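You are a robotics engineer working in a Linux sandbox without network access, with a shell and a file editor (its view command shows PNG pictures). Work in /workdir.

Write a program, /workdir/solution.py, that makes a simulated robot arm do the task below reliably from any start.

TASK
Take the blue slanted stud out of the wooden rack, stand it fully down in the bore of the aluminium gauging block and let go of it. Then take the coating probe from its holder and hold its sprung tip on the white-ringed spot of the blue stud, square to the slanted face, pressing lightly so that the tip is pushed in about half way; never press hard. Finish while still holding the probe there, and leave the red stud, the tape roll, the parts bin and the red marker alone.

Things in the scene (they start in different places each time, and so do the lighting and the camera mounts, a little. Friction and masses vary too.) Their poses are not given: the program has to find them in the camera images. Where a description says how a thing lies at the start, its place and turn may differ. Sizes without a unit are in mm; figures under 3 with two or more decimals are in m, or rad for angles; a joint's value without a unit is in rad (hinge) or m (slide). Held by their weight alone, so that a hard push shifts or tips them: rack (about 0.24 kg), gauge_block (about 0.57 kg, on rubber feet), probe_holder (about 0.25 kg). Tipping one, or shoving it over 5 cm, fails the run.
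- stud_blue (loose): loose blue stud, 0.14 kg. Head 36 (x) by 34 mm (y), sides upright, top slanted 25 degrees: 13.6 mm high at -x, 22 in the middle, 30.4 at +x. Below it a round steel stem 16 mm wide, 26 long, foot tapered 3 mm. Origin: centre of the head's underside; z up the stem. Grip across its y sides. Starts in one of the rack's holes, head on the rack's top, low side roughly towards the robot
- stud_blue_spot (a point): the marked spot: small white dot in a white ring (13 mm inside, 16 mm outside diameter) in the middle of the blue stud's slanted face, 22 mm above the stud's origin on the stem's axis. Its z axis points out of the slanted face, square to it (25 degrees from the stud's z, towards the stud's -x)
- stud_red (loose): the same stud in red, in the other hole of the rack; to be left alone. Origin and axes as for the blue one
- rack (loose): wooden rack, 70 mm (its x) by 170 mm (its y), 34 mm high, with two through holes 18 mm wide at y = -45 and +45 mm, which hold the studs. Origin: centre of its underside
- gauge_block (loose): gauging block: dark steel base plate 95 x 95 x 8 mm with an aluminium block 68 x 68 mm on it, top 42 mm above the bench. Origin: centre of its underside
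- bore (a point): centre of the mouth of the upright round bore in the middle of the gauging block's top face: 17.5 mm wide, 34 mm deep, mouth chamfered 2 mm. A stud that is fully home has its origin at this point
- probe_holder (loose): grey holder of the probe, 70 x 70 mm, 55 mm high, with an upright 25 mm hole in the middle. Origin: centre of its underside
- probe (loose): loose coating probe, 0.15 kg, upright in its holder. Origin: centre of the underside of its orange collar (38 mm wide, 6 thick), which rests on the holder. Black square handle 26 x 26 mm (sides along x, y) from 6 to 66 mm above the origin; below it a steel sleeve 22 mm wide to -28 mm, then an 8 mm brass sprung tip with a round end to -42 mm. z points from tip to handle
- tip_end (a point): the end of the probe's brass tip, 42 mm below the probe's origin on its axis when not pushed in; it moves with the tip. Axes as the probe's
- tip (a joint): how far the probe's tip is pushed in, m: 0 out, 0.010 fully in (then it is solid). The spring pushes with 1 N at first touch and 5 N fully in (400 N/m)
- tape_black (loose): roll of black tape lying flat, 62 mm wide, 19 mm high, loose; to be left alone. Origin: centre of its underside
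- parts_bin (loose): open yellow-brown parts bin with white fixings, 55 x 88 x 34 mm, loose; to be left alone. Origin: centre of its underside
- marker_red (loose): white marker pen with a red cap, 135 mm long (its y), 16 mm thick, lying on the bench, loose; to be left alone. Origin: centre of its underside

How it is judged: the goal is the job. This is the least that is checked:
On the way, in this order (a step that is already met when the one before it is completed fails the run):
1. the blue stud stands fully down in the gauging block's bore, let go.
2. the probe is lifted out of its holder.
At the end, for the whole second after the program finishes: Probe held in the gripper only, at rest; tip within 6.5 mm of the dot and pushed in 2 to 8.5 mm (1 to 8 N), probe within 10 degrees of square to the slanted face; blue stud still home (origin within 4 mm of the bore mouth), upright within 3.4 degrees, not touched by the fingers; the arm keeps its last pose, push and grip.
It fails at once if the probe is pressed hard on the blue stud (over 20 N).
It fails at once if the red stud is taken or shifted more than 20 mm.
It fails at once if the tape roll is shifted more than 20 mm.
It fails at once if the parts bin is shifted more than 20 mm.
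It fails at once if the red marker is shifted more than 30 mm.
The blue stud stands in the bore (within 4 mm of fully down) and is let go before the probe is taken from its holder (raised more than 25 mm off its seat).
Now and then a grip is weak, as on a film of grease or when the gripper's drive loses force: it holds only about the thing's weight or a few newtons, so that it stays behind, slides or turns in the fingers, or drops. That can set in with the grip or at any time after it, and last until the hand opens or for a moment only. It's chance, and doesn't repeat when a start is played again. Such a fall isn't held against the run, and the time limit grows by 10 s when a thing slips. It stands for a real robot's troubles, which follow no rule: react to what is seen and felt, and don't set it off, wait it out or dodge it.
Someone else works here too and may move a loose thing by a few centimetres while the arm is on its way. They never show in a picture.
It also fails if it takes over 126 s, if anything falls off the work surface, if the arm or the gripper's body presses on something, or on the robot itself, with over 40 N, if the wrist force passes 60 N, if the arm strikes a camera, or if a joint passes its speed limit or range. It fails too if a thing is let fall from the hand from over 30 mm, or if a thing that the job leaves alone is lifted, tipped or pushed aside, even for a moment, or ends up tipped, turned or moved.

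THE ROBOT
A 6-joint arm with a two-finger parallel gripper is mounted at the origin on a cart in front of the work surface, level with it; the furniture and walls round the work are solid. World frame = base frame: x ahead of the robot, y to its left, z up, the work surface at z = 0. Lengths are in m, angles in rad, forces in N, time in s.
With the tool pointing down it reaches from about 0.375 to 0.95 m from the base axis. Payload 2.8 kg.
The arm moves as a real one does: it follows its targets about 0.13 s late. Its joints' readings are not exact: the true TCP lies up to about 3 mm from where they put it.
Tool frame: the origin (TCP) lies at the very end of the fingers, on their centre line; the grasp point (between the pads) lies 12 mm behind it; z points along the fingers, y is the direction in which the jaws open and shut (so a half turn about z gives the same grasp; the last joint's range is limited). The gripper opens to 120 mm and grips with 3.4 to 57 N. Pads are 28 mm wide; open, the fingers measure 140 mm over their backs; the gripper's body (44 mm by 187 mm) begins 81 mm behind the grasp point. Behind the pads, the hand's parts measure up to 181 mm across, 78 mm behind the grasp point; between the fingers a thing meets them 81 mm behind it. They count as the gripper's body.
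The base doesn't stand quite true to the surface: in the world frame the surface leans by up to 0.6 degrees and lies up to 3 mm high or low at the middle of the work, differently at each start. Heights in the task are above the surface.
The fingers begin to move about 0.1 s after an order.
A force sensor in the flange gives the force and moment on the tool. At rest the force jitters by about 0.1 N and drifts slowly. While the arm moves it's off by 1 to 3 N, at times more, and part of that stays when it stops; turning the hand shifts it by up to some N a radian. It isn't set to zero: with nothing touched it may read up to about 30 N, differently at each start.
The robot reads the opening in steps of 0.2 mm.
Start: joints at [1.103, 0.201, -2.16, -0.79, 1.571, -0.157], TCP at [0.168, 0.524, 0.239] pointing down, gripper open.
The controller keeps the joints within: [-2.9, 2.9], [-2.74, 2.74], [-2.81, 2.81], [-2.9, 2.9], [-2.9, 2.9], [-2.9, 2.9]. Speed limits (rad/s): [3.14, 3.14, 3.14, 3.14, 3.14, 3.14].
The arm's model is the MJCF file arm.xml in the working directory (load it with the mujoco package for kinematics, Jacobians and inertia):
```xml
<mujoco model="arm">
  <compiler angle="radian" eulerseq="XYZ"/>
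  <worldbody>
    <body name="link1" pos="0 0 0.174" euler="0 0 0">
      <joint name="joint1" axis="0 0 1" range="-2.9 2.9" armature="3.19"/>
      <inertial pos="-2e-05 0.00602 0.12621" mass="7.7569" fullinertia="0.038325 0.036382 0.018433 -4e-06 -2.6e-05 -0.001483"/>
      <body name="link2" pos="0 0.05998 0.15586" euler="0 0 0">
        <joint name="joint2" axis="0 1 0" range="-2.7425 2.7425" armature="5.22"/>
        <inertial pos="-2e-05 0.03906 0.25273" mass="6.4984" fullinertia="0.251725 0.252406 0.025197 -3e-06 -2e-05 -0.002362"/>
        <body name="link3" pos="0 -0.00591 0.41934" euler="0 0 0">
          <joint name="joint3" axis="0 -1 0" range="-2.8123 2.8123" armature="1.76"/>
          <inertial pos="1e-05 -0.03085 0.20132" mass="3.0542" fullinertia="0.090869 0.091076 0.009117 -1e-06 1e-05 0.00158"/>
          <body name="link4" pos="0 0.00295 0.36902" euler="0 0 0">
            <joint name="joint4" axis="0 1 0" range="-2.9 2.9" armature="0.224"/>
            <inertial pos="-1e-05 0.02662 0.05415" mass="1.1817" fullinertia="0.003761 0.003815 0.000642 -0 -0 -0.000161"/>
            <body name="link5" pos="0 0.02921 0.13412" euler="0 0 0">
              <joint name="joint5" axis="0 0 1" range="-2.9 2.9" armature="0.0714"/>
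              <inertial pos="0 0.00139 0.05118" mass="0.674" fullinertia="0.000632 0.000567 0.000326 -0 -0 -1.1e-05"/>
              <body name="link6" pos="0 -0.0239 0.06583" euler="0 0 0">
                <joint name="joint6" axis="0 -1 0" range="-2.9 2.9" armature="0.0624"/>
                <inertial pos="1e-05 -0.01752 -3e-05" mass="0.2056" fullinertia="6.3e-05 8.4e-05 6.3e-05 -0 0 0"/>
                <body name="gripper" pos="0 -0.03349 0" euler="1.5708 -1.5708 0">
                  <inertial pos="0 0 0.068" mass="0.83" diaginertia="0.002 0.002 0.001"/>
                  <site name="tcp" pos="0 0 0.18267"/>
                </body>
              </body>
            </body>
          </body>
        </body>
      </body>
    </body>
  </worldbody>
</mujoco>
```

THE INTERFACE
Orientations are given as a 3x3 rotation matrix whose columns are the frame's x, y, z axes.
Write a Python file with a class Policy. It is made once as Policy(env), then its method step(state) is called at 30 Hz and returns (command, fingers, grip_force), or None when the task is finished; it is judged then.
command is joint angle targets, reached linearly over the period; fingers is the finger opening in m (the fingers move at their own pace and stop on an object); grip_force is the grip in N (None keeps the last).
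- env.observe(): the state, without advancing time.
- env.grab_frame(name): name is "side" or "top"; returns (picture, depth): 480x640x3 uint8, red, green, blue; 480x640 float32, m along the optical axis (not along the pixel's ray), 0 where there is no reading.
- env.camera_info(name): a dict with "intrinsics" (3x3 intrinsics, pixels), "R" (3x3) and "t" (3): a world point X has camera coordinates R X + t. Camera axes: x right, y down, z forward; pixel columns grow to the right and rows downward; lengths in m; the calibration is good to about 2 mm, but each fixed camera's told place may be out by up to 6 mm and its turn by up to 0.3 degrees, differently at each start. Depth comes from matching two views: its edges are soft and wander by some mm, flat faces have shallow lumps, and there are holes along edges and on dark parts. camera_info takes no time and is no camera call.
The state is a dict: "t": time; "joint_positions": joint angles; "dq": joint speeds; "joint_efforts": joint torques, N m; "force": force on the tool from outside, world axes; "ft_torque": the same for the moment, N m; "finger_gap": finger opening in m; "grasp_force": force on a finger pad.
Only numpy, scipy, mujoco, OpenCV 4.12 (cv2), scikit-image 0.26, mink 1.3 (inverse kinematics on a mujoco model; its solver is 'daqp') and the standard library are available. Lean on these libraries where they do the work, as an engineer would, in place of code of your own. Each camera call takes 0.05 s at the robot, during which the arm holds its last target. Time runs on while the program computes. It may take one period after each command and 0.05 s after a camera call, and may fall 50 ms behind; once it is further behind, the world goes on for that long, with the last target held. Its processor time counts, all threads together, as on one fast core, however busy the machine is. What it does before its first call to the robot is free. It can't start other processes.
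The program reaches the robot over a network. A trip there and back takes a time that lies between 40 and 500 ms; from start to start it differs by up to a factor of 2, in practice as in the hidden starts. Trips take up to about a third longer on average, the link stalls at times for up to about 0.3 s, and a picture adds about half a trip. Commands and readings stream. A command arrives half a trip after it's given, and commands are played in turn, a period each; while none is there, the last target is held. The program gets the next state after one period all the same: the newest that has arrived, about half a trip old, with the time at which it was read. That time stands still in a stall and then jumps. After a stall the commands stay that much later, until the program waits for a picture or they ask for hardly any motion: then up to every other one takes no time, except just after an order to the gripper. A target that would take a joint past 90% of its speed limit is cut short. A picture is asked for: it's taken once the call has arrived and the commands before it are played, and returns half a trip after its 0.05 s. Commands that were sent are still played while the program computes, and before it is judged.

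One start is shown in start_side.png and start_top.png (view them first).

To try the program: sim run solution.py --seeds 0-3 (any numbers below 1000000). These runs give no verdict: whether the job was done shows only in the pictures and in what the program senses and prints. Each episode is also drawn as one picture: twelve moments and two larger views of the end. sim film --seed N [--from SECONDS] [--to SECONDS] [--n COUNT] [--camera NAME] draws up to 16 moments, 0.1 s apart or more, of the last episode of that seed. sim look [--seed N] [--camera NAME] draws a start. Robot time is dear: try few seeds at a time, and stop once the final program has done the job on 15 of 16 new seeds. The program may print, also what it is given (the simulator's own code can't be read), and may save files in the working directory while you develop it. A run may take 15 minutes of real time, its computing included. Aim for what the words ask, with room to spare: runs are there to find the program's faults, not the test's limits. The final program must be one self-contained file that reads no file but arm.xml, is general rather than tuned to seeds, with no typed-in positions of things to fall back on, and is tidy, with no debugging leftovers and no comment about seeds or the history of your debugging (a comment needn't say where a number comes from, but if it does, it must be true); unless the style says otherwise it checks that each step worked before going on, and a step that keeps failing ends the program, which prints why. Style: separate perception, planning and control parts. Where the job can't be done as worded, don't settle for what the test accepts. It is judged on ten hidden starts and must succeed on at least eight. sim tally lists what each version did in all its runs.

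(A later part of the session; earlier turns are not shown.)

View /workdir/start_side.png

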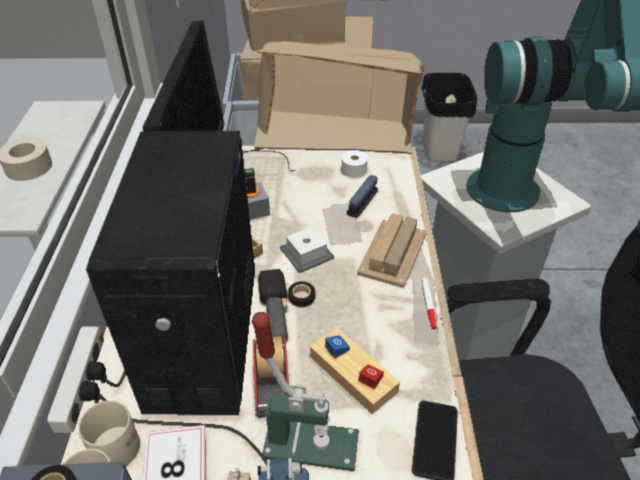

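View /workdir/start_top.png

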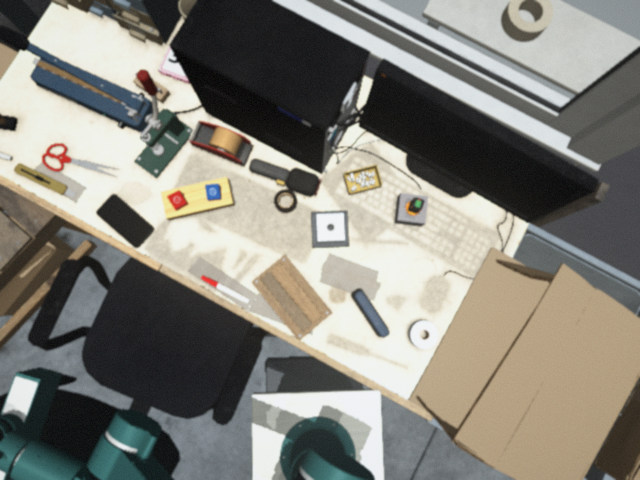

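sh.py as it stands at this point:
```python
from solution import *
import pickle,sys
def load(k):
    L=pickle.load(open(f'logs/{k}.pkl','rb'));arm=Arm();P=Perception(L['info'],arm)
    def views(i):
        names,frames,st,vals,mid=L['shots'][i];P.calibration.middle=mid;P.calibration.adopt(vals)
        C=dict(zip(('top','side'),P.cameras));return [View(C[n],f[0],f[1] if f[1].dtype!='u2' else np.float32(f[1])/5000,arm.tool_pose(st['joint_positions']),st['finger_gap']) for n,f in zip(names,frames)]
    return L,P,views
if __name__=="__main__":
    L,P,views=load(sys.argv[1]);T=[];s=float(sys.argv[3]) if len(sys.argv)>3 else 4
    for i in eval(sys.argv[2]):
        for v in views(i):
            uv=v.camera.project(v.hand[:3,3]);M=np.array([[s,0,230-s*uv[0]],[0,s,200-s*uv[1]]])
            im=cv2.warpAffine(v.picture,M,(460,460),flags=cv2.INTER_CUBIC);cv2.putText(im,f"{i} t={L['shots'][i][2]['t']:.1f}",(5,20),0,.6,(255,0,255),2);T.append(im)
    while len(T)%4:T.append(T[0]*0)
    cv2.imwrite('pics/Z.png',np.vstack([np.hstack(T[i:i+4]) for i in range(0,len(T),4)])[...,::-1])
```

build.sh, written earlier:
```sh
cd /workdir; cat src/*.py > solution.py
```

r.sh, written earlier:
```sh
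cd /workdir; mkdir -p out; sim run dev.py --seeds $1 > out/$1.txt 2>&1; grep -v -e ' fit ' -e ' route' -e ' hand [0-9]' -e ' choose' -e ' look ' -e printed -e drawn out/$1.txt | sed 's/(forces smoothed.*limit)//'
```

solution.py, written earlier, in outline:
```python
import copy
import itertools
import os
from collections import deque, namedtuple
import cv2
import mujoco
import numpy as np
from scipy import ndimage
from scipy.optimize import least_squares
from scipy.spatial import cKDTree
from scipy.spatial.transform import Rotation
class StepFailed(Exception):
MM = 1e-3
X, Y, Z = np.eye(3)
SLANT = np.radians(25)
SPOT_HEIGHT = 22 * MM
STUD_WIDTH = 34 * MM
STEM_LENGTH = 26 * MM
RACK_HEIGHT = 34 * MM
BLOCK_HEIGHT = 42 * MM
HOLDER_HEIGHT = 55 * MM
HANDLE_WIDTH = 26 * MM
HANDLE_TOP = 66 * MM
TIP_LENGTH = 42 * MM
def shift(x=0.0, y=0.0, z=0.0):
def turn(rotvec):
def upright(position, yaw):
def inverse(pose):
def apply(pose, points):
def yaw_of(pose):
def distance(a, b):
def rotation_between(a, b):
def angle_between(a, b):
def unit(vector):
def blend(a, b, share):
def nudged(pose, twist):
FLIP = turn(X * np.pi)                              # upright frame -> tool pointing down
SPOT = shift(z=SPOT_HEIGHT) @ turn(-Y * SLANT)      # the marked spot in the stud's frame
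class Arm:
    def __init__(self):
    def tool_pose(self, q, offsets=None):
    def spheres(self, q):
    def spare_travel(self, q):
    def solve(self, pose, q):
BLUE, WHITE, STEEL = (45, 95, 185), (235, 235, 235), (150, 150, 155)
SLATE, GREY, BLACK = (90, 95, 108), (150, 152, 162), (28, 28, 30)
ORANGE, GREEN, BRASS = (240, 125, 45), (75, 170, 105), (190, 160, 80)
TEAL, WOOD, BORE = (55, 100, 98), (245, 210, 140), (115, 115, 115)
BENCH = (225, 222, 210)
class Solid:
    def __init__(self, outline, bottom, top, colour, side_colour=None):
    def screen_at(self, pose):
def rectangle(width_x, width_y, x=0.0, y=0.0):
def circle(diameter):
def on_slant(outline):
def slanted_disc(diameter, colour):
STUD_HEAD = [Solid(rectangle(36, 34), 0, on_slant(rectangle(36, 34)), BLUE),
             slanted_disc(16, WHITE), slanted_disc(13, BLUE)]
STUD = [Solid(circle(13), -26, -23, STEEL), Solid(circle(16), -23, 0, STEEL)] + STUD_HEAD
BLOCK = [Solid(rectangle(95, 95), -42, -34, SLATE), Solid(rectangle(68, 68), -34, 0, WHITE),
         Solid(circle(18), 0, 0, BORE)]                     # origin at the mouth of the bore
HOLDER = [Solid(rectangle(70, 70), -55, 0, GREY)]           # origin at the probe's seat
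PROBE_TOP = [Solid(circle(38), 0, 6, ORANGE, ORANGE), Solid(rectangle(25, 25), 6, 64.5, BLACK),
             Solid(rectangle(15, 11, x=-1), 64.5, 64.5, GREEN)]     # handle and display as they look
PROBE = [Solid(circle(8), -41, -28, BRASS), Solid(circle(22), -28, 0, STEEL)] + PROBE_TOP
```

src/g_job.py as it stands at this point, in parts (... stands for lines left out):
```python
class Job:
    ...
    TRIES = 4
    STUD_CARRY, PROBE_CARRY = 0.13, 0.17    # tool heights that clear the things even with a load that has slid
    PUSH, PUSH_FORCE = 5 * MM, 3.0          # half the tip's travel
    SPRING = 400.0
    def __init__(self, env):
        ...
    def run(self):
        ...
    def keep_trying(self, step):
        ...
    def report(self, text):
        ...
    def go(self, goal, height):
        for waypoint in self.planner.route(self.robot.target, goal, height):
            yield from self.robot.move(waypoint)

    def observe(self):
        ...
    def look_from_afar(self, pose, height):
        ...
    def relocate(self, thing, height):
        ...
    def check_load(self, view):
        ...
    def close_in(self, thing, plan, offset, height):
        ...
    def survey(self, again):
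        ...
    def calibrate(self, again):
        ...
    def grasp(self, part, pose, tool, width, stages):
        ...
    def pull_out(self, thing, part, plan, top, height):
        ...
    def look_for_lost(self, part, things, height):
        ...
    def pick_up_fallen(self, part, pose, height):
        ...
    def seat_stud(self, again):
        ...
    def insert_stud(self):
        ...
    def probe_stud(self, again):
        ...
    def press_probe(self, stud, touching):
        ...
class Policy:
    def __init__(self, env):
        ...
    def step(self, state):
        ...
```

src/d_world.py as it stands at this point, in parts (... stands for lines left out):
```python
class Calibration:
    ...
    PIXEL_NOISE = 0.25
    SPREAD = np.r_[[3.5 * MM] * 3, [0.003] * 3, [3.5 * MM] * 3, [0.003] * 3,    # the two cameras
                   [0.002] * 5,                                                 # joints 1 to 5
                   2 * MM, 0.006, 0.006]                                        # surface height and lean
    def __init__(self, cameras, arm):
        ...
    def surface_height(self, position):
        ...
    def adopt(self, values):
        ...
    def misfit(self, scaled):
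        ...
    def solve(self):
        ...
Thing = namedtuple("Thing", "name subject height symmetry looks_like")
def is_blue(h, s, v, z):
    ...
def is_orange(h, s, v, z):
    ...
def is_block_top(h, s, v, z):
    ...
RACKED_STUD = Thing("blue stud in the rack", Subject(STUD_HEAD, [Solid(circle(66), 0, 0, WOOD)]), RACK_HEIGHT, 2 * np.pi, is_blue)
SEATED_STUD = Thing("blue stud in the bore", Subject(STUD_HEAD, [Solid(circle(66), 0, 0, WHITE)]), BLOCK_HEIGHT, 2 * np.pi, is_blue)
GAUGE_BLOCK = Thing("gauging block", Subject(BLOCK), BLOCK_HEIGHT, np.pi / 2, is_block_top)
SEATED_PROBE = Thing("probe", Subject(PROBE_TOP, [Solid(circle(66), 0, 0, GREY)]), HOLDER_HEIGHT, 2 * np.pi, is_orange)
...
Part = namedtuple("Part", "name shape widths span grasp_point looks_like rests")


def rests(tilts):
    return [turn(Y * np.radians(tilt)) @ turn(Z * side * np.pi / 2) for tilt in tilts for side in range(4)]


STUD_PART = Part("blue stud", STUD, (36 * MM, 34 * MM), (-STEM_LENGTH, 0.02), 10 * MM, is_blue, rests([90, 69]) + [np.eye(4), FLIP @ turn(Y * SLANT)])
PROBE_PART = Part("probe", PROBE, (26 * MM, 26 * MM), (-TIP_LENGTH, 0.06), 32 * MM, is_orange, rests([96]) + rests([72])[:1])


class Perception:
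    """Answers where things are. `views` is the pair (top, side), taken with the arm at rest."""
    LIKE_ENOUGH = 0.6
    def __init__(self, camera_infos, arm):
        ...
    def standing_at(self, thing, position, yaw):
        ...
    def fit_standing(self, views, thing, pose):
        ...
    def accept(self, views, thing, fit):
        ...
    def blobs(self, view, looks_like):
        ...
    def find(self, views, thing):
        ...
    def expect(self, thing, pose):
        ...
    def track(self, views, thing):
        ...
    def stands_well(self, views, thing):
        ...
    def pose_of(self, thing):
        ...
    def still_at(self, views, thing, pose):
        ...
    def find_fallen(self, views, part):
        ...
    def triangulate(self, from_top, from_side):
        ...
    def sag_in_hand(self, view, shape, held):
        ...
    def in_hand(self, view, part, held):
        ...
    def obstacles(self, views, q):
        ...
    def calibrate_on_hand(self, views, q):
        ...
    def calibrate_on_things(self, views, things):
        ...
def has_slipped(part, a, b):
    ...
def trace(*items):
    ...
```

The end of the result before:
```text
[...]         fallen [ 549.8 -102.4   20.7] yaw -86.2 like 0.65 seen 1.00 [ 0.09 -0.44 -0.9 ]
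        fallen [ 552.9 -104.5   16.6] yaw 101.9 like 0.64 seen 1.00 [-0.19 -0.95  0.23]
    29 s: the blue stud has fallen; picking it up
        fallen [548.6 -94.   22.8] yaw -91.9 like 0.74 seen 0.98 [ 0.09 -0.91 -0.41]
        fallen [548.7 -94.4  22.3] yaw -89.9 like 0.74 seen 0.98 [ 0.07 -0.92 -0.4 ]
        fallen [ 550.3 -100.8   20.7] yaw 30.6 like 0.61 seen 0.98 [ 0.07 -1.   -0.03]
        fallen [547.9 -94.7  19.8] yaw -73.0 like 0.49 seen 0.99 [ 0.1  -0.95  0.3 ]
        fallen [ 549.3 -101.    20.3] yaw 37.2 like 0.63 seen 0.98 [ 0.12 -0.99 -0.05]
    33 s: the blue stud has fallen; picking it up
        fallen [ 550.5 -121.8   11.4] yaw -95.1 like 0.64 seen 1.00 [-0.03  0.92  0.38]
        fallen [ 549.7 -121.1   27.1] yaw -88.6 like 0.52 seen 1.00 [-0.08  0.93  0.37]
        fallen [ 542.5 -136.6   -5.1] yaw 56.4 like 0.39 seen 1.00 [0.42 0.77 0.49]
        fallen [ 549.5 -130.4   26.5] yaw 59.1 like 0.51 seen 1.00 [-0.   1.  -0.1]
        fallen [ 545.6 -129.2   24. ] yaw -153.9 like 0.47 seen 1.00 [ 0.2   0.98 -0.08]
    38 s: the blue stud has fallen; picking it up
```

```bash
cd /workdir; cat > t7.py <<'E'
from sh import *
T=[]
for k,i,p in eval(sys.argv[1]):
    L,P,views=load(k)
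    for v in views(i):
        uv=v.camera.project(np.array(p));s=6;M=np.array([[s,0,230-s*uv[0]],[0,s,230-s*uv[1]]])
        T.append(cv2.warpAffine(v.picture,M,(460,460),flags=cv2.INTER_CUBIC))
while len(T)%4:T.append(T[0]*0)
cv2.imwrite('pics/Z.png',np.vstack([np.hstack(T[i:i+4]) for i in range(0,len(T),4)])[...,::-1])
E
python t7.py "[('25_3244',-1,(.728,-.18,.02)),('26_4470',-1,(.55,-.11,.02)),('26_4470',-2,(.55,-.11,.02)),('26_4470',-4,(.55,-.11,.02))]"
```

View /workdir/pics/Z.png

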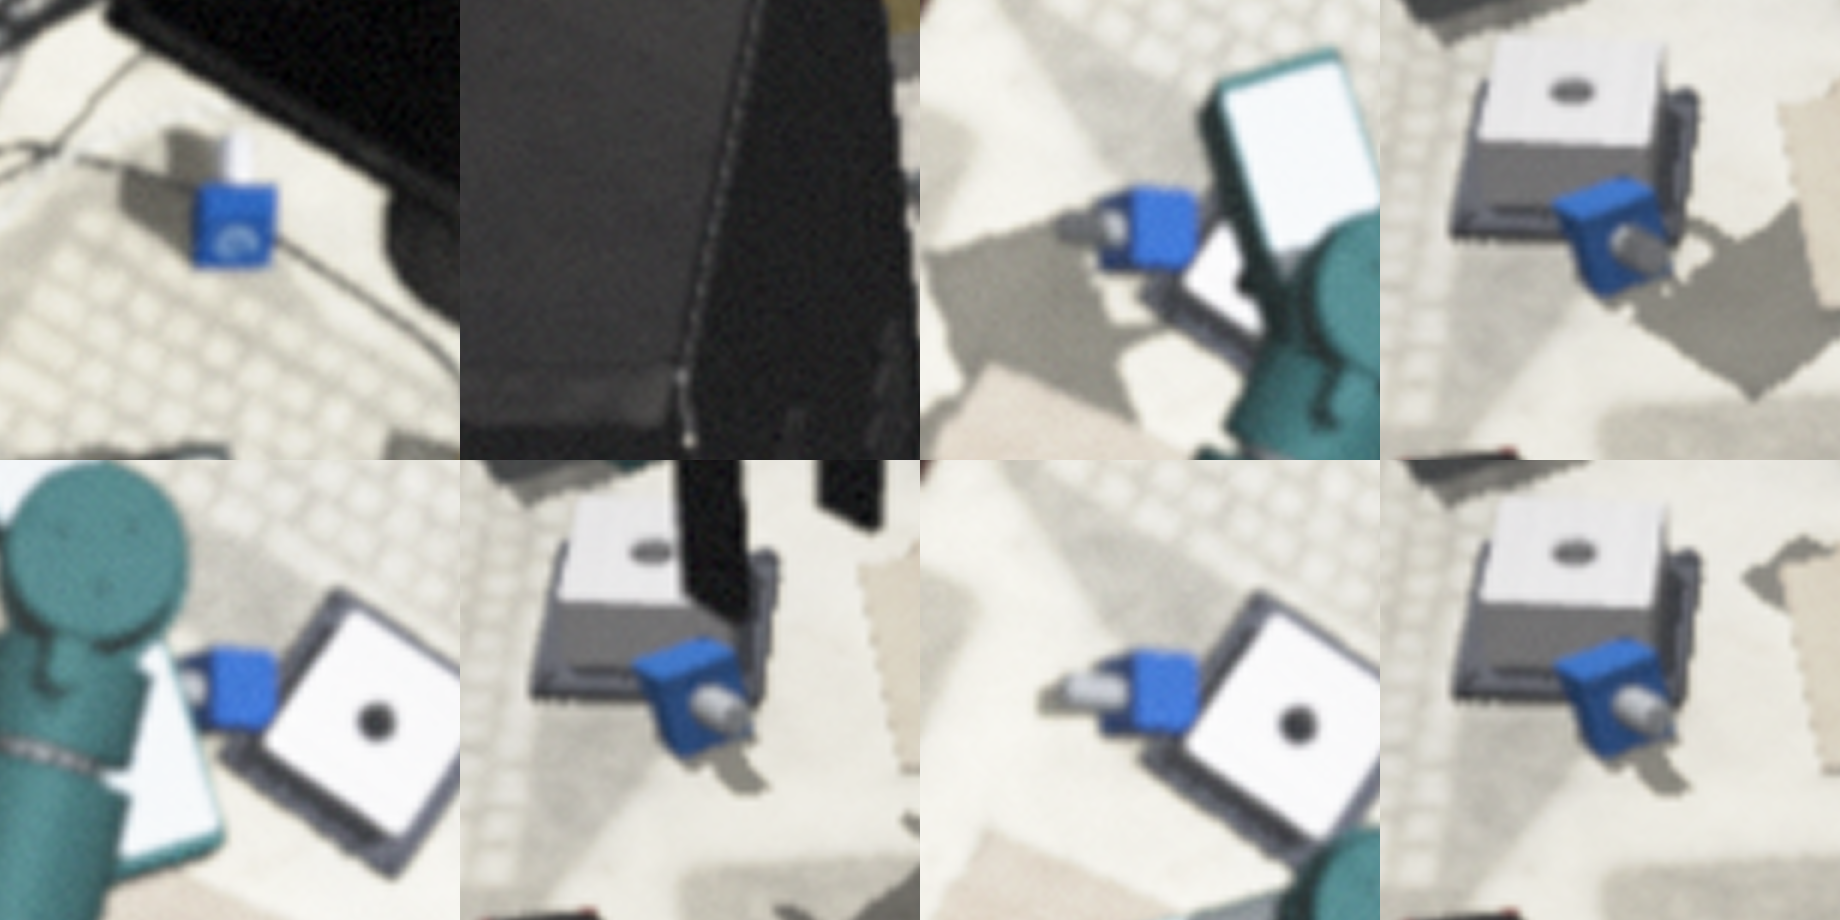

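```bash
cd /workdir; python - <<'E'
s=open('src/g_job.py').read()
s=s.replace("yield from self.robot.move(waypoint)","yield from self.robot.move(waypoint, 0.11 if self.robot.load else 0.22)")
open('src/g_job.py','w').write(s)
s=open('src/d_world.py').read()
s=s.replace("rests([90, 69])","rests([90, 69, 115])")
open('src/d_world.py','w').write(s)
E
sh build.sh; cp inj.py inj2.py; sed -i 's/inj.txt/inj2.txt/' inj2.py; echo "blue 0.08" > inj.txt; echo "probe 0.07" > inj2.txt; (sh r.sh 22-24 inj.py > out/a) & sh r.sh 25-27 inj2.py > out/b; wait; cat out/a out/b | grep -v -e weak -e WEAK
```

```text
seed 22: ran (35.26 s, 7.94 s of it while the program computed)
  peaks : {'wrist_N': 2.37, 'joint_speed': 0.48}
        closed 33.84 24.98 [-0.2 -0.5  0.1]
    INJECT 18.3
    19 s: what was held has slipped out of the fingers; trying again
        fallen [539.6 -48.5  15.4] yaw 108.1 like 0.74 seen 1.00 [-0.27 -0.96  0.06]
        fallen [539.4 -48.9  15.1] yaw 92.6 like 0.74 seen 1.00 [-0.27 -0.96  0.09]
        fallen [539.7 -47.8  15.5] yaw -45.5 like 0.61 seen 1.00 [-0.26 -0.97  0.04]
        fallen [532.  -76.8  14.6] yaw 164.9 like 0.59 seen 1.00 [ 0.25  0.97 -0.  ]
        fallen [540.6 -47.5  16.7] yaw 167.2 like 0.61 seen 1.00 [-0.22 -0.97  0.02]
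    22 s: the blue stud has fallen; picking it up
    22 s: there is no room for the hand to take up the blue stud as it lies; trying again
        fallen [539.9 -48.6  15.8] yaw 105.7 like 0.73 seen 1.00 [-0.27 -0.96  0.07]
        fallen [539.7 -49.1  15.5] yaw 96.8 like 0.74 seen 1.00 [-0.27 -0.96  0.09]
        fallen [540.  -47.9  15.8] yaw -43.7 like 0.61 seen 1.00 [-0.25 -0.97  0.03]
        fallen [540.8 -47.7  16.9] yaw 167.0 like 0.61 seen 1.00 [-0.23 -0.97  0.02]
        fallen [531.1 -76.6  16.3] yaw 154.3 like 0.59 seen 1.00 [ 0.29  0.96 -0.01]
    27 s: the blue stud has fallen; picking it up
    27 s: there is no room for the hand to take up the blue stud as it lies; trying again
        fallen [539.9 -48.6  15.8] yaw 106.1 like 0.74 seen 1.00 [-0.26 -0.96  0.07]
        fallen [539.8 -48.9  15.6] yaw 102.3 like 0.74 seen 1.00 [-0.26 -0.96  0.08]
        fallen [540.1 -47.9  16. ] yaw -44.4 like 0.61 seen 1.00 [-0.26 -0.97  0.03]
        fallen [541.  -47.6  17.1] yaw 167.4 like 0.61 seen 1.00 [-0.22 -0.98  0.02]
        fallen [531.5 -76.2  14.9] yaw 178.4 like 0.59 seen 1.00 [0.29 0.96 0.01]
    32 s: the blue stud has fallen; picking it up
    32 s: giving up: seat_stud failed 4 times; the last time, there is no room for the hand to take up the blue stud as it lies
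    log 28_3087
seed 23: ran (34.53 s, 8.22 s of it while the program computed)
  peaks : {'wrist_N': 1.98, 'joint_speed': 0.24}; upsets: ['gauge_block was moved 27 mm at 17.1 s']
        closed 33.84 25.0 [-0.2  0.3  0.5]
    INJECT 17.3417
    18 s: what was held has slipped out of the fingers; trying again
        fallen [561.2 -56.7  17.8] yaw 9.2 like 0.73 seen 1.00 [ 0.16 -0.99  0.03]
        fallen [562.1 -57.6  20. ] yaw 7.7 like 0.65 seen 1.00 [ 0.13 -0.99 -0.  ]
        fallen [559.6 -64.6  11.6] yaw 10.2 like 0.62 seen 1.00 [ 0.22 -0.89  0.4 ]
        fallen [562.5 -56.1  20. ] yaw -126.1 like 0.61 seen 1.00 [ 0.14 -0.99 -0.07]
        fallen [561.6 -55.5  18.8] yaw 8.2 like 0.72 seen 1.00 [ 0.14 -0.99  0.02]
    21 s: the blue stud has fallen; picking it up
    21 s: there is no room for the hand to take up the blue stud as it lies; trying again
        fallen [561.4 -56.2  18.5] yaw 10.2 like 0.73 seen 1.00 [ 0.18 -0.98  0.04]
        fallen [561.9 -57.1  19.4] yaw -22.6 like 0.65 seen 1.00 [ 0.18 -0.98  0.01]
        fallen [560.  -64.7  11.9] yaw 11.2 like 0.62 seen 1.00 [ 0.22 -0.9   0.38]
        fallen [562.  -55.5  17.9] yaw -104.2 like 0.62 seen 1.00 [ 0.2  -0.98 -0.09]
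        fallen [561.6 -55.9  18.9] yaw 9.5 like 0.74 seen 1.00 [ 0.17 -0.99  0.01]
    26 s: the blue stud has fallen; picking it up
    26 s: there is no room for the hand to take up the blue stud as it lies; trying again
        fallen [561.3 -57.1  17.9] yaw 9.1 like 0.74 seen 1.00 [ 0.16 -0.99  0.02]
        fallen [562.2 -57.8  20.4] yaw 6.6 like 0.65 seen 1.00 [ 0.13 -0.99  0.  ]
        fallen [559.7 -64.7  12. ] yaw 10.2 like 0.62 seen 1.00 [ 0.22 -0.89  0.4 ]
        fallen [562.7 -55.5  18.4] yaw -108.5 like 0.60 seen 1.00 [ 0.17 -0.97 -0.15]
        fallen [563.9 -59.6  22.2] yaw -5.6 like 0.58 seen 1.00 [-0.13 -0.89 -0.43]
    31 s: the blue stud has fallen; picking it up
    31 s: giving up: seat_stud failed 4 times; the last time, there is no room for the hand to take up the blue stud as it lies
    log 27_3002
seed 24: ran (45.35 s, 10.07 s of it while the program computed)
  peaks : {'wrist_N': 2.02, 'joint_speed': 0.43}; upsets: ['gauge_block was moved 35 mm at 19.5 s']
        closed 33.84 24.97 [-0.2  0.2  0.2]
    INJECT 19.875
    21 s: what was held has slipped out of the fingers; trying again
        fallen [502.7 -41.8  15.9] yaw 109.4 like 0.75 seen 1.00 [-0.25 -0.97  0.03]
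        fallen [502.8 -42.2  15.7] yaw 110.3 like 0.75 seen 1.00 [-0.25 -0.97  0.05]
        fallen [502.6 -41.9  15.8] yaw -44.3 like 0.61 seen 1.00 [-0.22 -0.97  0.03]
        fallen [503.9 -41.   17.2] yaw 166.4 like 0.61 seen 1.00 [-0.24 -0.97 -0.01]
        fallen [496.3 -70.   13.6] yaw -148.6 like 0.62 seen 1.00 [0.19 0.98 0.06]
    25 s: the blue stud has fallen; picking it up
    25 s: there is no room for the hand to take up the blue stud as it lies; trying again
        fallen [502.8 -41.9  15.8] yaw 116.5 like 0.75 seen 1.00 [-0.26 -0.97  0.02]
        fallen [502.5 -42.5  15.4] yaw 77.7 like 0.75 seen 1.00 [-0.27 -0.96  0.05]
        fallen [502.5 -42.1  15.5] yaw -42.6 like 0.61 seen 1.00 [-0.23 -0.97  0.03]
        fallen [503.9 -41.2  16.9] yaw 166.4 like 0.61 seen 1.00 [-0.23 -0.97 -0.01]
        fallen [495.9 -70.3  13.3] yaw -147.3 like 0.61 seen 1.00 [0.2  0.98 0.06]
    30 s: the blue stud has fallen; picking it up
    30 s: there is no room for the hand to take up the blue stud as it lies; trying again
        fallen [ 287.9 -151.    26.9] yaw -36.4 like 0.27 seen 1.00 [ 0.52 -0.85  0.09]
        fallen [ 293.1 -151.6   34.5] yaw 19.9 like 0.39 seen 1.00 [ 0.33 -0.94 -0.  ]
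        fallen [ 288.8 -146.5   33.5] yaw -50.0 like 0.29 seen 1.00 [ 0.39 -0.77  0.51]
        fallen [ 288.9 -148.8   23.9] yaw -112.7 like 0.39 seen 1.00 [ 0.64 -0.76 -0.11]
        fallen [ 301.5 -154.2   18.9] yaw -178.8 like 0.40 seen 1.00 [ 0.04 -1.    0.06]
        stands 1 [496.6 -54.2  41.7] yaw 81.7 like 0.60 seen 1.00 [-0.  -0.1  0. ] 0.0
        fallen [502.8 -41.4  20.1] yaw -177.1 like 0.78 seen 1.00 [-0.22 -0.98 -0.02]
        fallen [502.8 -42.3   9. ] yaw -41.4 like 0.68 seen 1.00 [-0.16 -0.99  0.05]
        fallen [482.7 -50.1  17.5] yaw 35.9 like 0.63 seen 1.00 [ 0.92 -0.4  -0.04]
        fallen [495.6 -73.1  20. ] yaw 115.3 like 0.70 seen 1.00 [ 0.22  0.97 -0.11]
        fallen [502.4 -41.4  22. ] yaw 174.7 like 0.78 seen 1.00 [-0.22 -0.98 -0.01]
    42 s: the blue stud has fallen; picking it up
    42 s: giving up: seat_stud failed 4 times; the last time, there is no room for the hand to take up the blue stud as it lies
    log 29_4076
3 run
seed 25: ran (85.26 s, 8.51 s of it while the program computed)
  peaks : {'wrist_N': 13.84, 'joint_speed': 0.43}
        closed 34.03 24.79 [ 0.1 -0.1 -0.4]
        held 0.81 1.0 [-0.6  0.  -0.7] -0.1
        touch 3.19 of 6.0 [-2.6  2.5  4.9] [-0.1  0.3  0. ]
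        left [-0.1  0.3 -0.2]
        stands 2 [ 565.8 -119.4   41.9] yaw 18.5 like 0.85 seen 1.00 [0.4 1.2 0.3] 4.11
        closed 25.94 24.99 [ 0.3  0.2 -0.3]
        stands 2 [ 500.9 -330.2   56.2] yaw -8.7 like 0.86 seen 1.00 [-0.4 -0.3 -0.1] 0.75
        closed 25.94 25.0 [-0.5  0.4 -0.2]
    INJECT 65.9917
    67 s: what was held has slipped out of the fingers; trying again
        fallen [ 495.5 -298.1  -12.3] yaw 177.3 like 0.20 seen 1.00 [-0.13 -0.99  0.03]
        fallen [ 495.6 -298.9  -13.8] yaw -7.9 like 0.20 seen 1.00 [-0.13 -0.99  0.04]
        fallen [ 495.6 -298.9  -13.8] yaw 0.7 like 0.20 seen 1.00 [-0.13 -0.99  0.04]
        fallen [ 496.2 -298.1  -12.3] yaw 173.7 like 0.20 seen 1.00 [-0.1  -0.99  0.02]
        fallen [ 444.6 -294.6   24.4] yaw -74.7 like 0.25 seen 1.00 [ 0.21 -0.92  0.34]
        fallen [ 564.3 -263.6   56.2] yaw -166.3 like 0.12 seen 1.00 [-0.26 -0.96  0.06]
        fallen [ 563.5 -266.5   51.8] yaw -18.9 like 0.15 seen 1.00 [-0.32 -0.94 -0.06]
        fallen [ 563.5 -266.5   51.8] yaw -83.0 like 0.15 seen 1.00 [-0.32 -0.94 -0.06]
        fallen [ 564.  -266.6   52.5] yaw 159.6 like 0.16 seen 1.00 [-0.35 -0.94 -0.06]
        fallen [ 483.9 -279.5   14.9] yaw 95.8 like 0.19 seen 1.00 [0.99 0.1  0.03]
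    74 s: the probe is not to be seen; trying again
        fallen [ 476.  -286.9  -25.7] yaw 53.7 like 0.17 seen 0.55 [-0.22 -0.87 -0.44]
        fallen [ 475.5 -286.   -23.2] yaw -23.2 like 0.18 seen 0.56 [-0.22 -0.86 -0.47]
        fallen [ 475.5 -286.   -23.2] yaw -139.6 like 0.18 seen 0.56 [-0.22 -0.86 -0.47]
        fallen [ 475.6 -287.9  -27.9] yaw 158.9 like 0.18 seen 0.55 [-0.24 -0.87 -0.43]
        fallen [ 436.7 -286.3   23.4] yaw 96.7 like 0.29 seen 1.00 [0.18 0.9  0.4 ]
        fallen [ 563.2 -266.7   53.7] yaw -171.7 like 0.11 seen 1.00 [-0.25 -0.97  0.06]
        fallen [ 565.6 -260.2   58.5] yaw -16.8 like 0.14 seen 1.00 [-0.29 -0.96 -0.  ]
        fallen [ 565.6 -260.2   58.5] yaw -18.5 like 0.14 seen 1.00 [-0.29 -0.96 -0.  ]
        fallen [ 563.4 -266.6   53.9] yaw 165.3 like 0.11 seen 1.00 [-0.25 -0.97  0.06]
        fallen [ 483.7 -279.4   15.2] yaw 95.1 like 0.20 seen 1.00 [1.   0.09 0.03]
    82 s: giving up: probe_stud failed 4 times; the last time, the probe is not to be seen
    log 31_8159
seed 26: ran (67.32 s, 7.17 s of it while the program computed)
  peaks : {'wrist_N': 16.51, 'joint_speed': 0.47}
        closed 33.84 25.0 [0.1 0.4 0.4]
        held 0.76 1.0 [-1.2  0.   0.6] 3.9
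        touch 2.88 of 6.0 [-2.3  1.1  4.5] [0. 0. 0.]
        left [-0.   0.   0.1]
        stands 2 [564.6 -83.2  40.4] yaw 100.5 like 0.85 seen 1.00 [ 1.3 -1.4 -0.4] 5.46
        closed 26.13 25.0 [-0.4  0.7 -0.1]
    INJECT 50.875
    52 s: what was held has slipped out of the fingers; trying again
        fallen [ 650.4 -156.7   17.1] yaw 152.4 like 0.69 seen 1.00 [ 0.46 -0.88 -0.05]
        fallen [ 650.4 -156.7   17.2] yaw 27.8 like 0.69 seen 1.00 [ 0.46 -0.88 -0.05]
        fallen [ 650.4 -156.7   17.2] yaw -30.3 like 0.69 seen 1.00 [ 0.46 -0.88 -0.05]
        fallen [ 650.4 -156.7   17.3] yaw -152.3 like 0.69 seen 1.00 [ 0.46 -0.89 -0.05]
        fallen [ 656.1 -162.8   17.2] yaw 33.6 like 0.33 seen 1.00 [-0.54  0.84 -0.08]
    55 s: the probe has fallen; picking it up
    55 s: there is no room for the hand to take up the probe as it lies; trying again
        fallen [ 650.5 -156.4   14.9] yaw 134.6 like 0.67 seen 1.00 [ 0.47 -0.87 -0.11]
        fallen [ 650.6 -156.7   14.3] yaw 28.6 like 0.66 seen 1.00 [ 0.47 -0.87 -0.11]
        fallen [ 650.6 -156.7   14.3] yaw -43.1 like 0.66 seen 1.00 [ 0.47 -0.87 -0.11]
        fallen [ 650.6 -156.7   14.3] yaw -151.4 like 0.66 seen 1.00 [ 0.47 -0.87 -0.11]
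        fallen [ 653.3 -159.3   15.3] yaw 136.8 like 0.27 seen 1.00 [-0.45  0.85  0.26]
    60 s: the probe has fallen; picking it up
    60 s: there is no room for the hand to take up the probe as it lies; trying again
        fallen [ 650.8 -156.7   16.1] yaw 154.1 like 0.68 seen 1.00 [ 0.47 -0.88 -0.06]
        fallen [ 650.8 -156.7   16.3] yaw 27.9 like 0.68 seen 1.00 [ 0.47 -0.88 -0.06]
        fallen [ 650.8 -156.7   16.3] yaw -35.6 like 0.68 seen 1.00 [ 0.47 -0.88 -0.06]
        fallen [ 650.8 -156.7   16.3] yaw -152.1 like 0.68 seen 1.00 [ 0.47 -0.88 -0.06]
        fallen [ 652.3 -158.8   17.9] yaw 153.0 like 0.29 seen 1.00 [-0.43  0.84  0.32]
    64 s: the probe has fallen; picking it up
    64 s: giving up: probe_stud failed 4 times; the last time, there is no room for the hand to take up the probe as it lies
    log 30_6319
seed 27: ran (85.96 s, 14.22 s of it while the program computed)
  peaks : {'wrist_N': 9.96, 'joint_speed': 0.49}; upsets: ['gauge_block was moved 32 mm at 11.3 s']
        closed 33.84 24.94 [ 0.8  1.  -0.8]
        held 0.77 1.0 [ 0.   0.  -2.7] 5.7
    22 s: the blue stud has slipped in the fingers
    22 s: the gauging block seems to have moved; looking again
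        held 0.78 1.0 [-1.5  0.   1.2] -1.2
        held 0.8 1.0 [-0.9  0.   1.1] -0.1
        touch 0.29 of 6.0 [-0.7 -2.   4.3] [-0. -0.  0.]
        left [0.4 1.8 2.7]
        stands 2 [528.7 -71.1  42.6] yaw 98.4 like 0.87 seen 1.00 [0.2 0.1 0.3] 1.04
        closed 25.94 24.98 [-0.3  0.5  0.3]
    INJECT 58.1667
    59 s: what was held has slipped out of the fingers; trying again
        fallen [ 545.5 -156.4   27.6] yaw 63.7 like 0.47 seen 1.00 [0.24 0.92 0.32]
        fallen [ 544.2 -151.7   23.6] yaw -17.7 like 0.40 seen 1.00 [-0.29 -0.95 -0.08]
        fallen [ 544.2 -151.7   23.6] yaw -171.3 like 0.40 seen 1.00 [-0.29 -0.95 -0.08]
        fallen [ 544.3 -151.5   23.5] yaw 162.1 like 0.40 seen 1.00 [-0.29 -0.95 -0.09]
        fallen [ 544.2 -151.8   23.5] yaw 6.8 like 0.39 seen 1.00 [-0.29 -0.95 -0.08]
        fallen [747.8 292.6  26.8] yaw -104.0 like 0.28 seen 1.00 [-0.51 -0.85  0.13]
        fallen [694.1 285.9  30.3] yaw -97.7 like 0.23 seen 1.00 [-0.11 -0.82  0.56]
        fallen [689.1 290.8  36.4] yaw -122.6 like 0.22 seen 1.00 [ 0.16 -0.88  0.45]
        fallen [738.4 294.2  38.1] yaw 66.7 like 0.26 seen 1.00 [-0.26 -0.93 -0.25]
        fallen [738.2 294.4  38.1] yaw -15.7 like 0.26 seen 1.00 [-0.25 -0.93 -0.25]
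    66 s: the probe is not to be seen; trying again
        fallen [ 598.1 -101.6   35.9] yaw -41.1 like 0.30 seen 1.00 [-0.44 -0.9   0.03]
        fallen [598.4 -97.9  42.7] yaw 37.2 like 0.33 seen 1.00 [-0.31 -0.88 -0.36]
        fallen [598.1 -99.3  41.4] yaw -23.6 like 0.32 seen 1.00 [-0.33 -0.9  -0.3 ]
        fallen [598.1 -99.3  41.4] yaw -144.0 like 0.32 seen 1.00 [-0.33 -0.9  -0.3 ]
        fallen [598.4 -98.7  41.2] yaw 155.4 like 0.33 seen 1.00 [-0.32 -0.89 -0.32]
        fallen [741.  289.7  48.4] yaw -104.2 like 0.25 seen 1.00 [-0.51 -0.85  0.15]
        fallen [696.  287.5  38.7] yaw -119.6 like 0.24 seen 1.00 [-0.17 -0.83  0.53]
        fallen [738.1 294.   38.9] yaw 68.7 like 0.25 seen 1.00 [-0.26 -0.93 -0.25]
        fallen [738.4 293.3  37.7] yaw -16.3 like 0.25 seen 1.00 [-0.26 -0.93 -0.25]
        fallen [738.4 293.8  37.5] yaw -109.7 like 0.25 seen 1.00 [-0.26 -0.93 -0.25]
    74 s: the probe is not to be seen; trying again
        fallen [ 598.5 -101.2   37.7] yaw -44.3 like 0.30 seen 1.00 [-0.45 -0.89  0.04]
        fallen [597.4 -98.2  44.9] yaw 39.7 like 0.33 seen 1.00 [-0.3  -0.87 -0.39]
        fallen [597.5 -97.4  45.6] yaw -23.5 like 0.33 seen 1.00 [-0.3  -0.87 -0.4 ]
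        fallen [597.5 -97.4  45.6] yaw -134.8 like 0.33 seen 1.00 [-0.3  -0.87 -0.4 ]
        fallen [597.7 -97.7  45.9] yaw 155.1 like 0.33 seen 1.00 [-0.29 -0.88 -0.38]
        fallen [749.8 297.5  22.1] yaw -110.3 like 0.27 seen 1.00 [-0.5  -0.84  0.22]
        fallen [692.8 283.3  22.9] yaw -55.5 like 0.23 seen 1.00 [-0.04 -0.87  0.49]
        fallen [739.  290.2  37.6] yaw 161.9 like 0.26 seen 1.00 [-0.29 -0.92 -0.25]
        fallen [738.3 289.7  35.1] yaw 62.1 like 0.26 seen 1.00 [-0.28 -0.93 -0.22]
        fallen [738.6 290.4  35.6] yaw -17.3 like 0.26 seen 1.00 [-0.28 -0.93 -0.22]
    83 s: giving up: probe_stud failed 4 times; the last time, the probe is not to be seen
    log 32_8183
3 run
```

```bash
cd /workdir; sed -i 's/s=6;M/s=float(sys.argv[2]);M/' t7.py; grep -A300 '^seed 25' out/25-27.txt | grep -B12 -m1 'stands 2 . 500' | cut -c1-150; python t7.py "[('28_3087',-1,(.54,-.06,.02)),('27_3002',-1,(.56,-.06,.02)),('29_4076',-3,(.50,-.05,.02)),('31_8159',-3,(.5,-.25,.02)),('30_6319',-1,(.65,-.16,.02)),('32_8183',-2,(.55,-.15,.02))]" 3.5
cat > t8.py <<'E'
from sh import *
import solution
for k,i,part in (('28_3087',-1,STUD_PART),('27_3002',-1,STUD_PART),('30_6319',-1,PROBE_PART)):
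    L,P,views=load(k);V=views(i);solution.trace=lambda *a:None
    pose=P.find_fallen(V,part);q=L['shots'][i][2]['joint_positions'];pl=Planner(P.arm,P.cameras);pl.set_obstacles(P.obstacles(V,q))
    pl.forget(apply(pose, np.outer(np.linspace(*part.span, 8), Z)), 0.032)
    across = int(abs(pose[2, 1]) < abs(pose[2, 0]) + 0.1);print(k,pose.round(2),across)
    for h,lean in itertools.product((0,np.pi),np.radians(np.arange(-90,91,10))):
        tool = pose @ shift(z=part.grasp_point) @ turn(Z * (h + (1 - across) * np.pi / 2)) @ turn(Y * lean) @ FLIP @ shift(z=0.004)
        if -tool[2,2]<.5:continue
        s=P.arm.solve(tool,q)
        if s is None:print(h,np.degrees(lean),None);continue
        c,r=P.arm.spheres(s)
        print(round(h),round(np.degrees(lean)),s.round(1),[round(pl.box_clearance(tool,b)*1e3) for b in [BODY_BOX]+FINGER_BOXES],round((c[:,2]-r).min()*1e3),round((pl.tree.query(c)[0]-r).min()*1e3))
E
python t8.py
```

View /workdir/pics/Z.png

```text
        look 44.53
        sag [0.44 0.45 0.48 0.5  0.54 0.6  0.65 0.66 0.64]
    WEAK 44.5667 13.270916640758514 0.025944
    weak over 45.5917 13.271032869815826 0.025944
    47 s: the grip on the probe is weak; trying again
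        choose stand back 0.63 13
        route 29.2 2
        look 51.63
        hand 0.8 0.76 [ 0.1 -0.1  0. ]
        hand 0.79 1.0 [-0.4  0.3 -0.1]
        fit probe 2 [ 501.3 -329.8   56.3] yaw -8.8 like 0.86 seen 1.00
        fit probe 2 [ 501.3 -329.9   56.3] yaw -8.9 like 0.86 seen 1.00
        stands 2 [ 500.9 -330.2   56.2] yaw -8.7 like 0.86 seen 1.00 [-0.4 -0.3 -0.1] 0.75
28_3087 [[-0.03 -0.96 -0.26  0.54]
 [ 0.08  0.26 -0.96 -0.05]
 [ 1.   -0.05  0.07  0.02]
 [ 0.    0.    0.    1.  ]] 1
0 30 [-0.6  0.9 -2.2 -1.   2.5 -2.2] [2, 9, -5] 76 15
0 40 [-0.6  0.9 -2.2 -1.2  2.3 -2. ] [14, 10, -5] 100 37
0 50 [-0.5  0.9 -2.3 -1.4  2.2 -1.9] [24, 13, -5] 121 64
0 60 [-0.5  0.8 -2.3 -1.5  2.  -1.8] [30, 15, -5] 137 90
0 70 [-0.4  0.8 -2.3 -1.6  1.9 -1.7] [30, 20, -2] 148 101
0 80 [-0.3  0.8 -2.3 -1.6  1.7 -1.6] [30, 23, -1] 154 107
0 90 [-0.2  0.8 -2.3 -1.6  1.5 -1.5] [30, 25, 0] 154 112
3 -90 [-0.2  0.8 -2.3 -1.6  1.5  1.6] [30, 0, 25] 154 112
3 -80 [-0.3  0.8 -2.3 -1.6  1.7  1.5] [30, -1, 23] 154 107
3 -70 [-0.4  0.8 -2.3 -1.6  1.9  1.4] [30, -2, 20] 148 101
3 -60 [-0.5  0.8 -2.3 -1.5  2.   1.3] [30, -5, 15] 137 90
3 -50 [-0.5  0.9 -2.3 -1.4  2.2  1.2] [24, -5, 13] 121 64
3 -40 [-0.6  0.9 -2.2 -1.2  2.3  1.1] [14, -5, 10] 100 37
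3 -30 [-0.6  0.9 -2.2 -1.   2.5  1. ] [2, -5, 9] 76 15
27_3002 [[ 0.99 -0.01  0.16  0.56]
 [ 0.16  0.02 -0.99 -0.06]
 [ 0.    1.    0.02  0.02]
 [ 0.    0.    0.    1.  ]] 0
0 30 [-0.6  0.9 -1.7 -0.2  2.3 -2.6] [-9, -5, -1] 70 45
0 40 [-0.5  0.8 -1.9 -0.5  2.2 -2.5] [1, -5, 0] 95 52
0 50 [-0.5  0.8 -2.  -0.7  2.1 -2.3] [13, -5, 1] 117 64
0 60 [-0.4  0.8 -2.  -0.9  2.  -2.2] [25, -4, 5] 134 78
0 70 [-0.4  0.8 -2.1 -1.1  1.9 -2.2] [30, -3, 3] 147 90
0 80 [-0.3  0.8 -2.2 -1.3  1.7 -2.1] [30, -3, 2] 155 101
0 90 [-0.3  0.8 -2.2 -1.4  1.6 -2. ] [30, -4, 0] 157 97
3 -90 [-0.3  0.8 -2.2 -1.4  1.6  1.1] [30, 0, -4] 157 97
3 -80 [-0.3  0.8 -2.2 -1.3  1.7  1.1] [30, 2, -3] 155 101
3 -70 [-0.4  0.8 -2.1 -1.1  1.9  1. ] [30, 3, -3] 147 90
3 -60 [-0.4  0.8 -2.  -0.9  2.   0.9] [25, 5, -4] 134 78
3 -50 [-0.5  0.8 -2.  -0.7  2.1  0.8] [13, 1, -5] 117 64
3 -40 [-0.5  0.8 -1.9 -0.5  2.2  0.7] [1, 0, -5] 95 52
3 -30 [-0.6  0.9 -1.7 -0.2  2.3  0.5] [-9, -1, -5] 70 45
30_6319 [[-0.05  0.88  0.47  0.65]
 [ 0.05  0.47 -0.88 -0.16]
 [-1.   -0.02 -0.07  0.02]
 [ 0.    0.    0.    1.  ]] 1
0 -90 [-0.4  0.9 -1.8 -1.   1.6  0.7] [11, 30, 30] 152 44
0 -80 [-0.4  0.9 -1.6 -0.8  1.7  0.6] [-6, 30, 30] 147 12
0 -70 [-0.5  0.9 -1.5 -0.5  1.8  0.6] [-21, 25, 30] 137 -20
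0 -60 [-0.5  1.  -1.4 -0.2  1.9  0.5] [-22, 17, 30] 122 -37
0 -50 [-0.5  1.1 -1.2  0.   1.9  0.4] [-22, 12, 30] 102 -50
0 -40 [-0.5  1.2 -0.9  0.3  2.   0.4] [-22, 12, 30] 79 -49
3 40 [-0.5  1.2 -0.9  0.3  2.  -2.8] [-22, 30, 12] 79 -49
3 50 [-0.5  1.1 -1.2  0.   1.9 -2.7] [-22, 30, 12] 102 -50
3 60 [-0.5  1.  -1.4 -0.2  1.9 -2.6] [-22, 30, 17] 122 -37
3 70 [-0.5  0.9 -1.5 -0.5  1.8 -2.6] [-21, 30, 25] 137 -20
3 80 [-0.4  0.9 -1.6 -0.8  1.7 -2.5] [-6, 30, 30] 147 12
3 90 [-0.4  0.9 -1.8 -1.   1.6 -2.5] [11, 30, 30] 152 44
```

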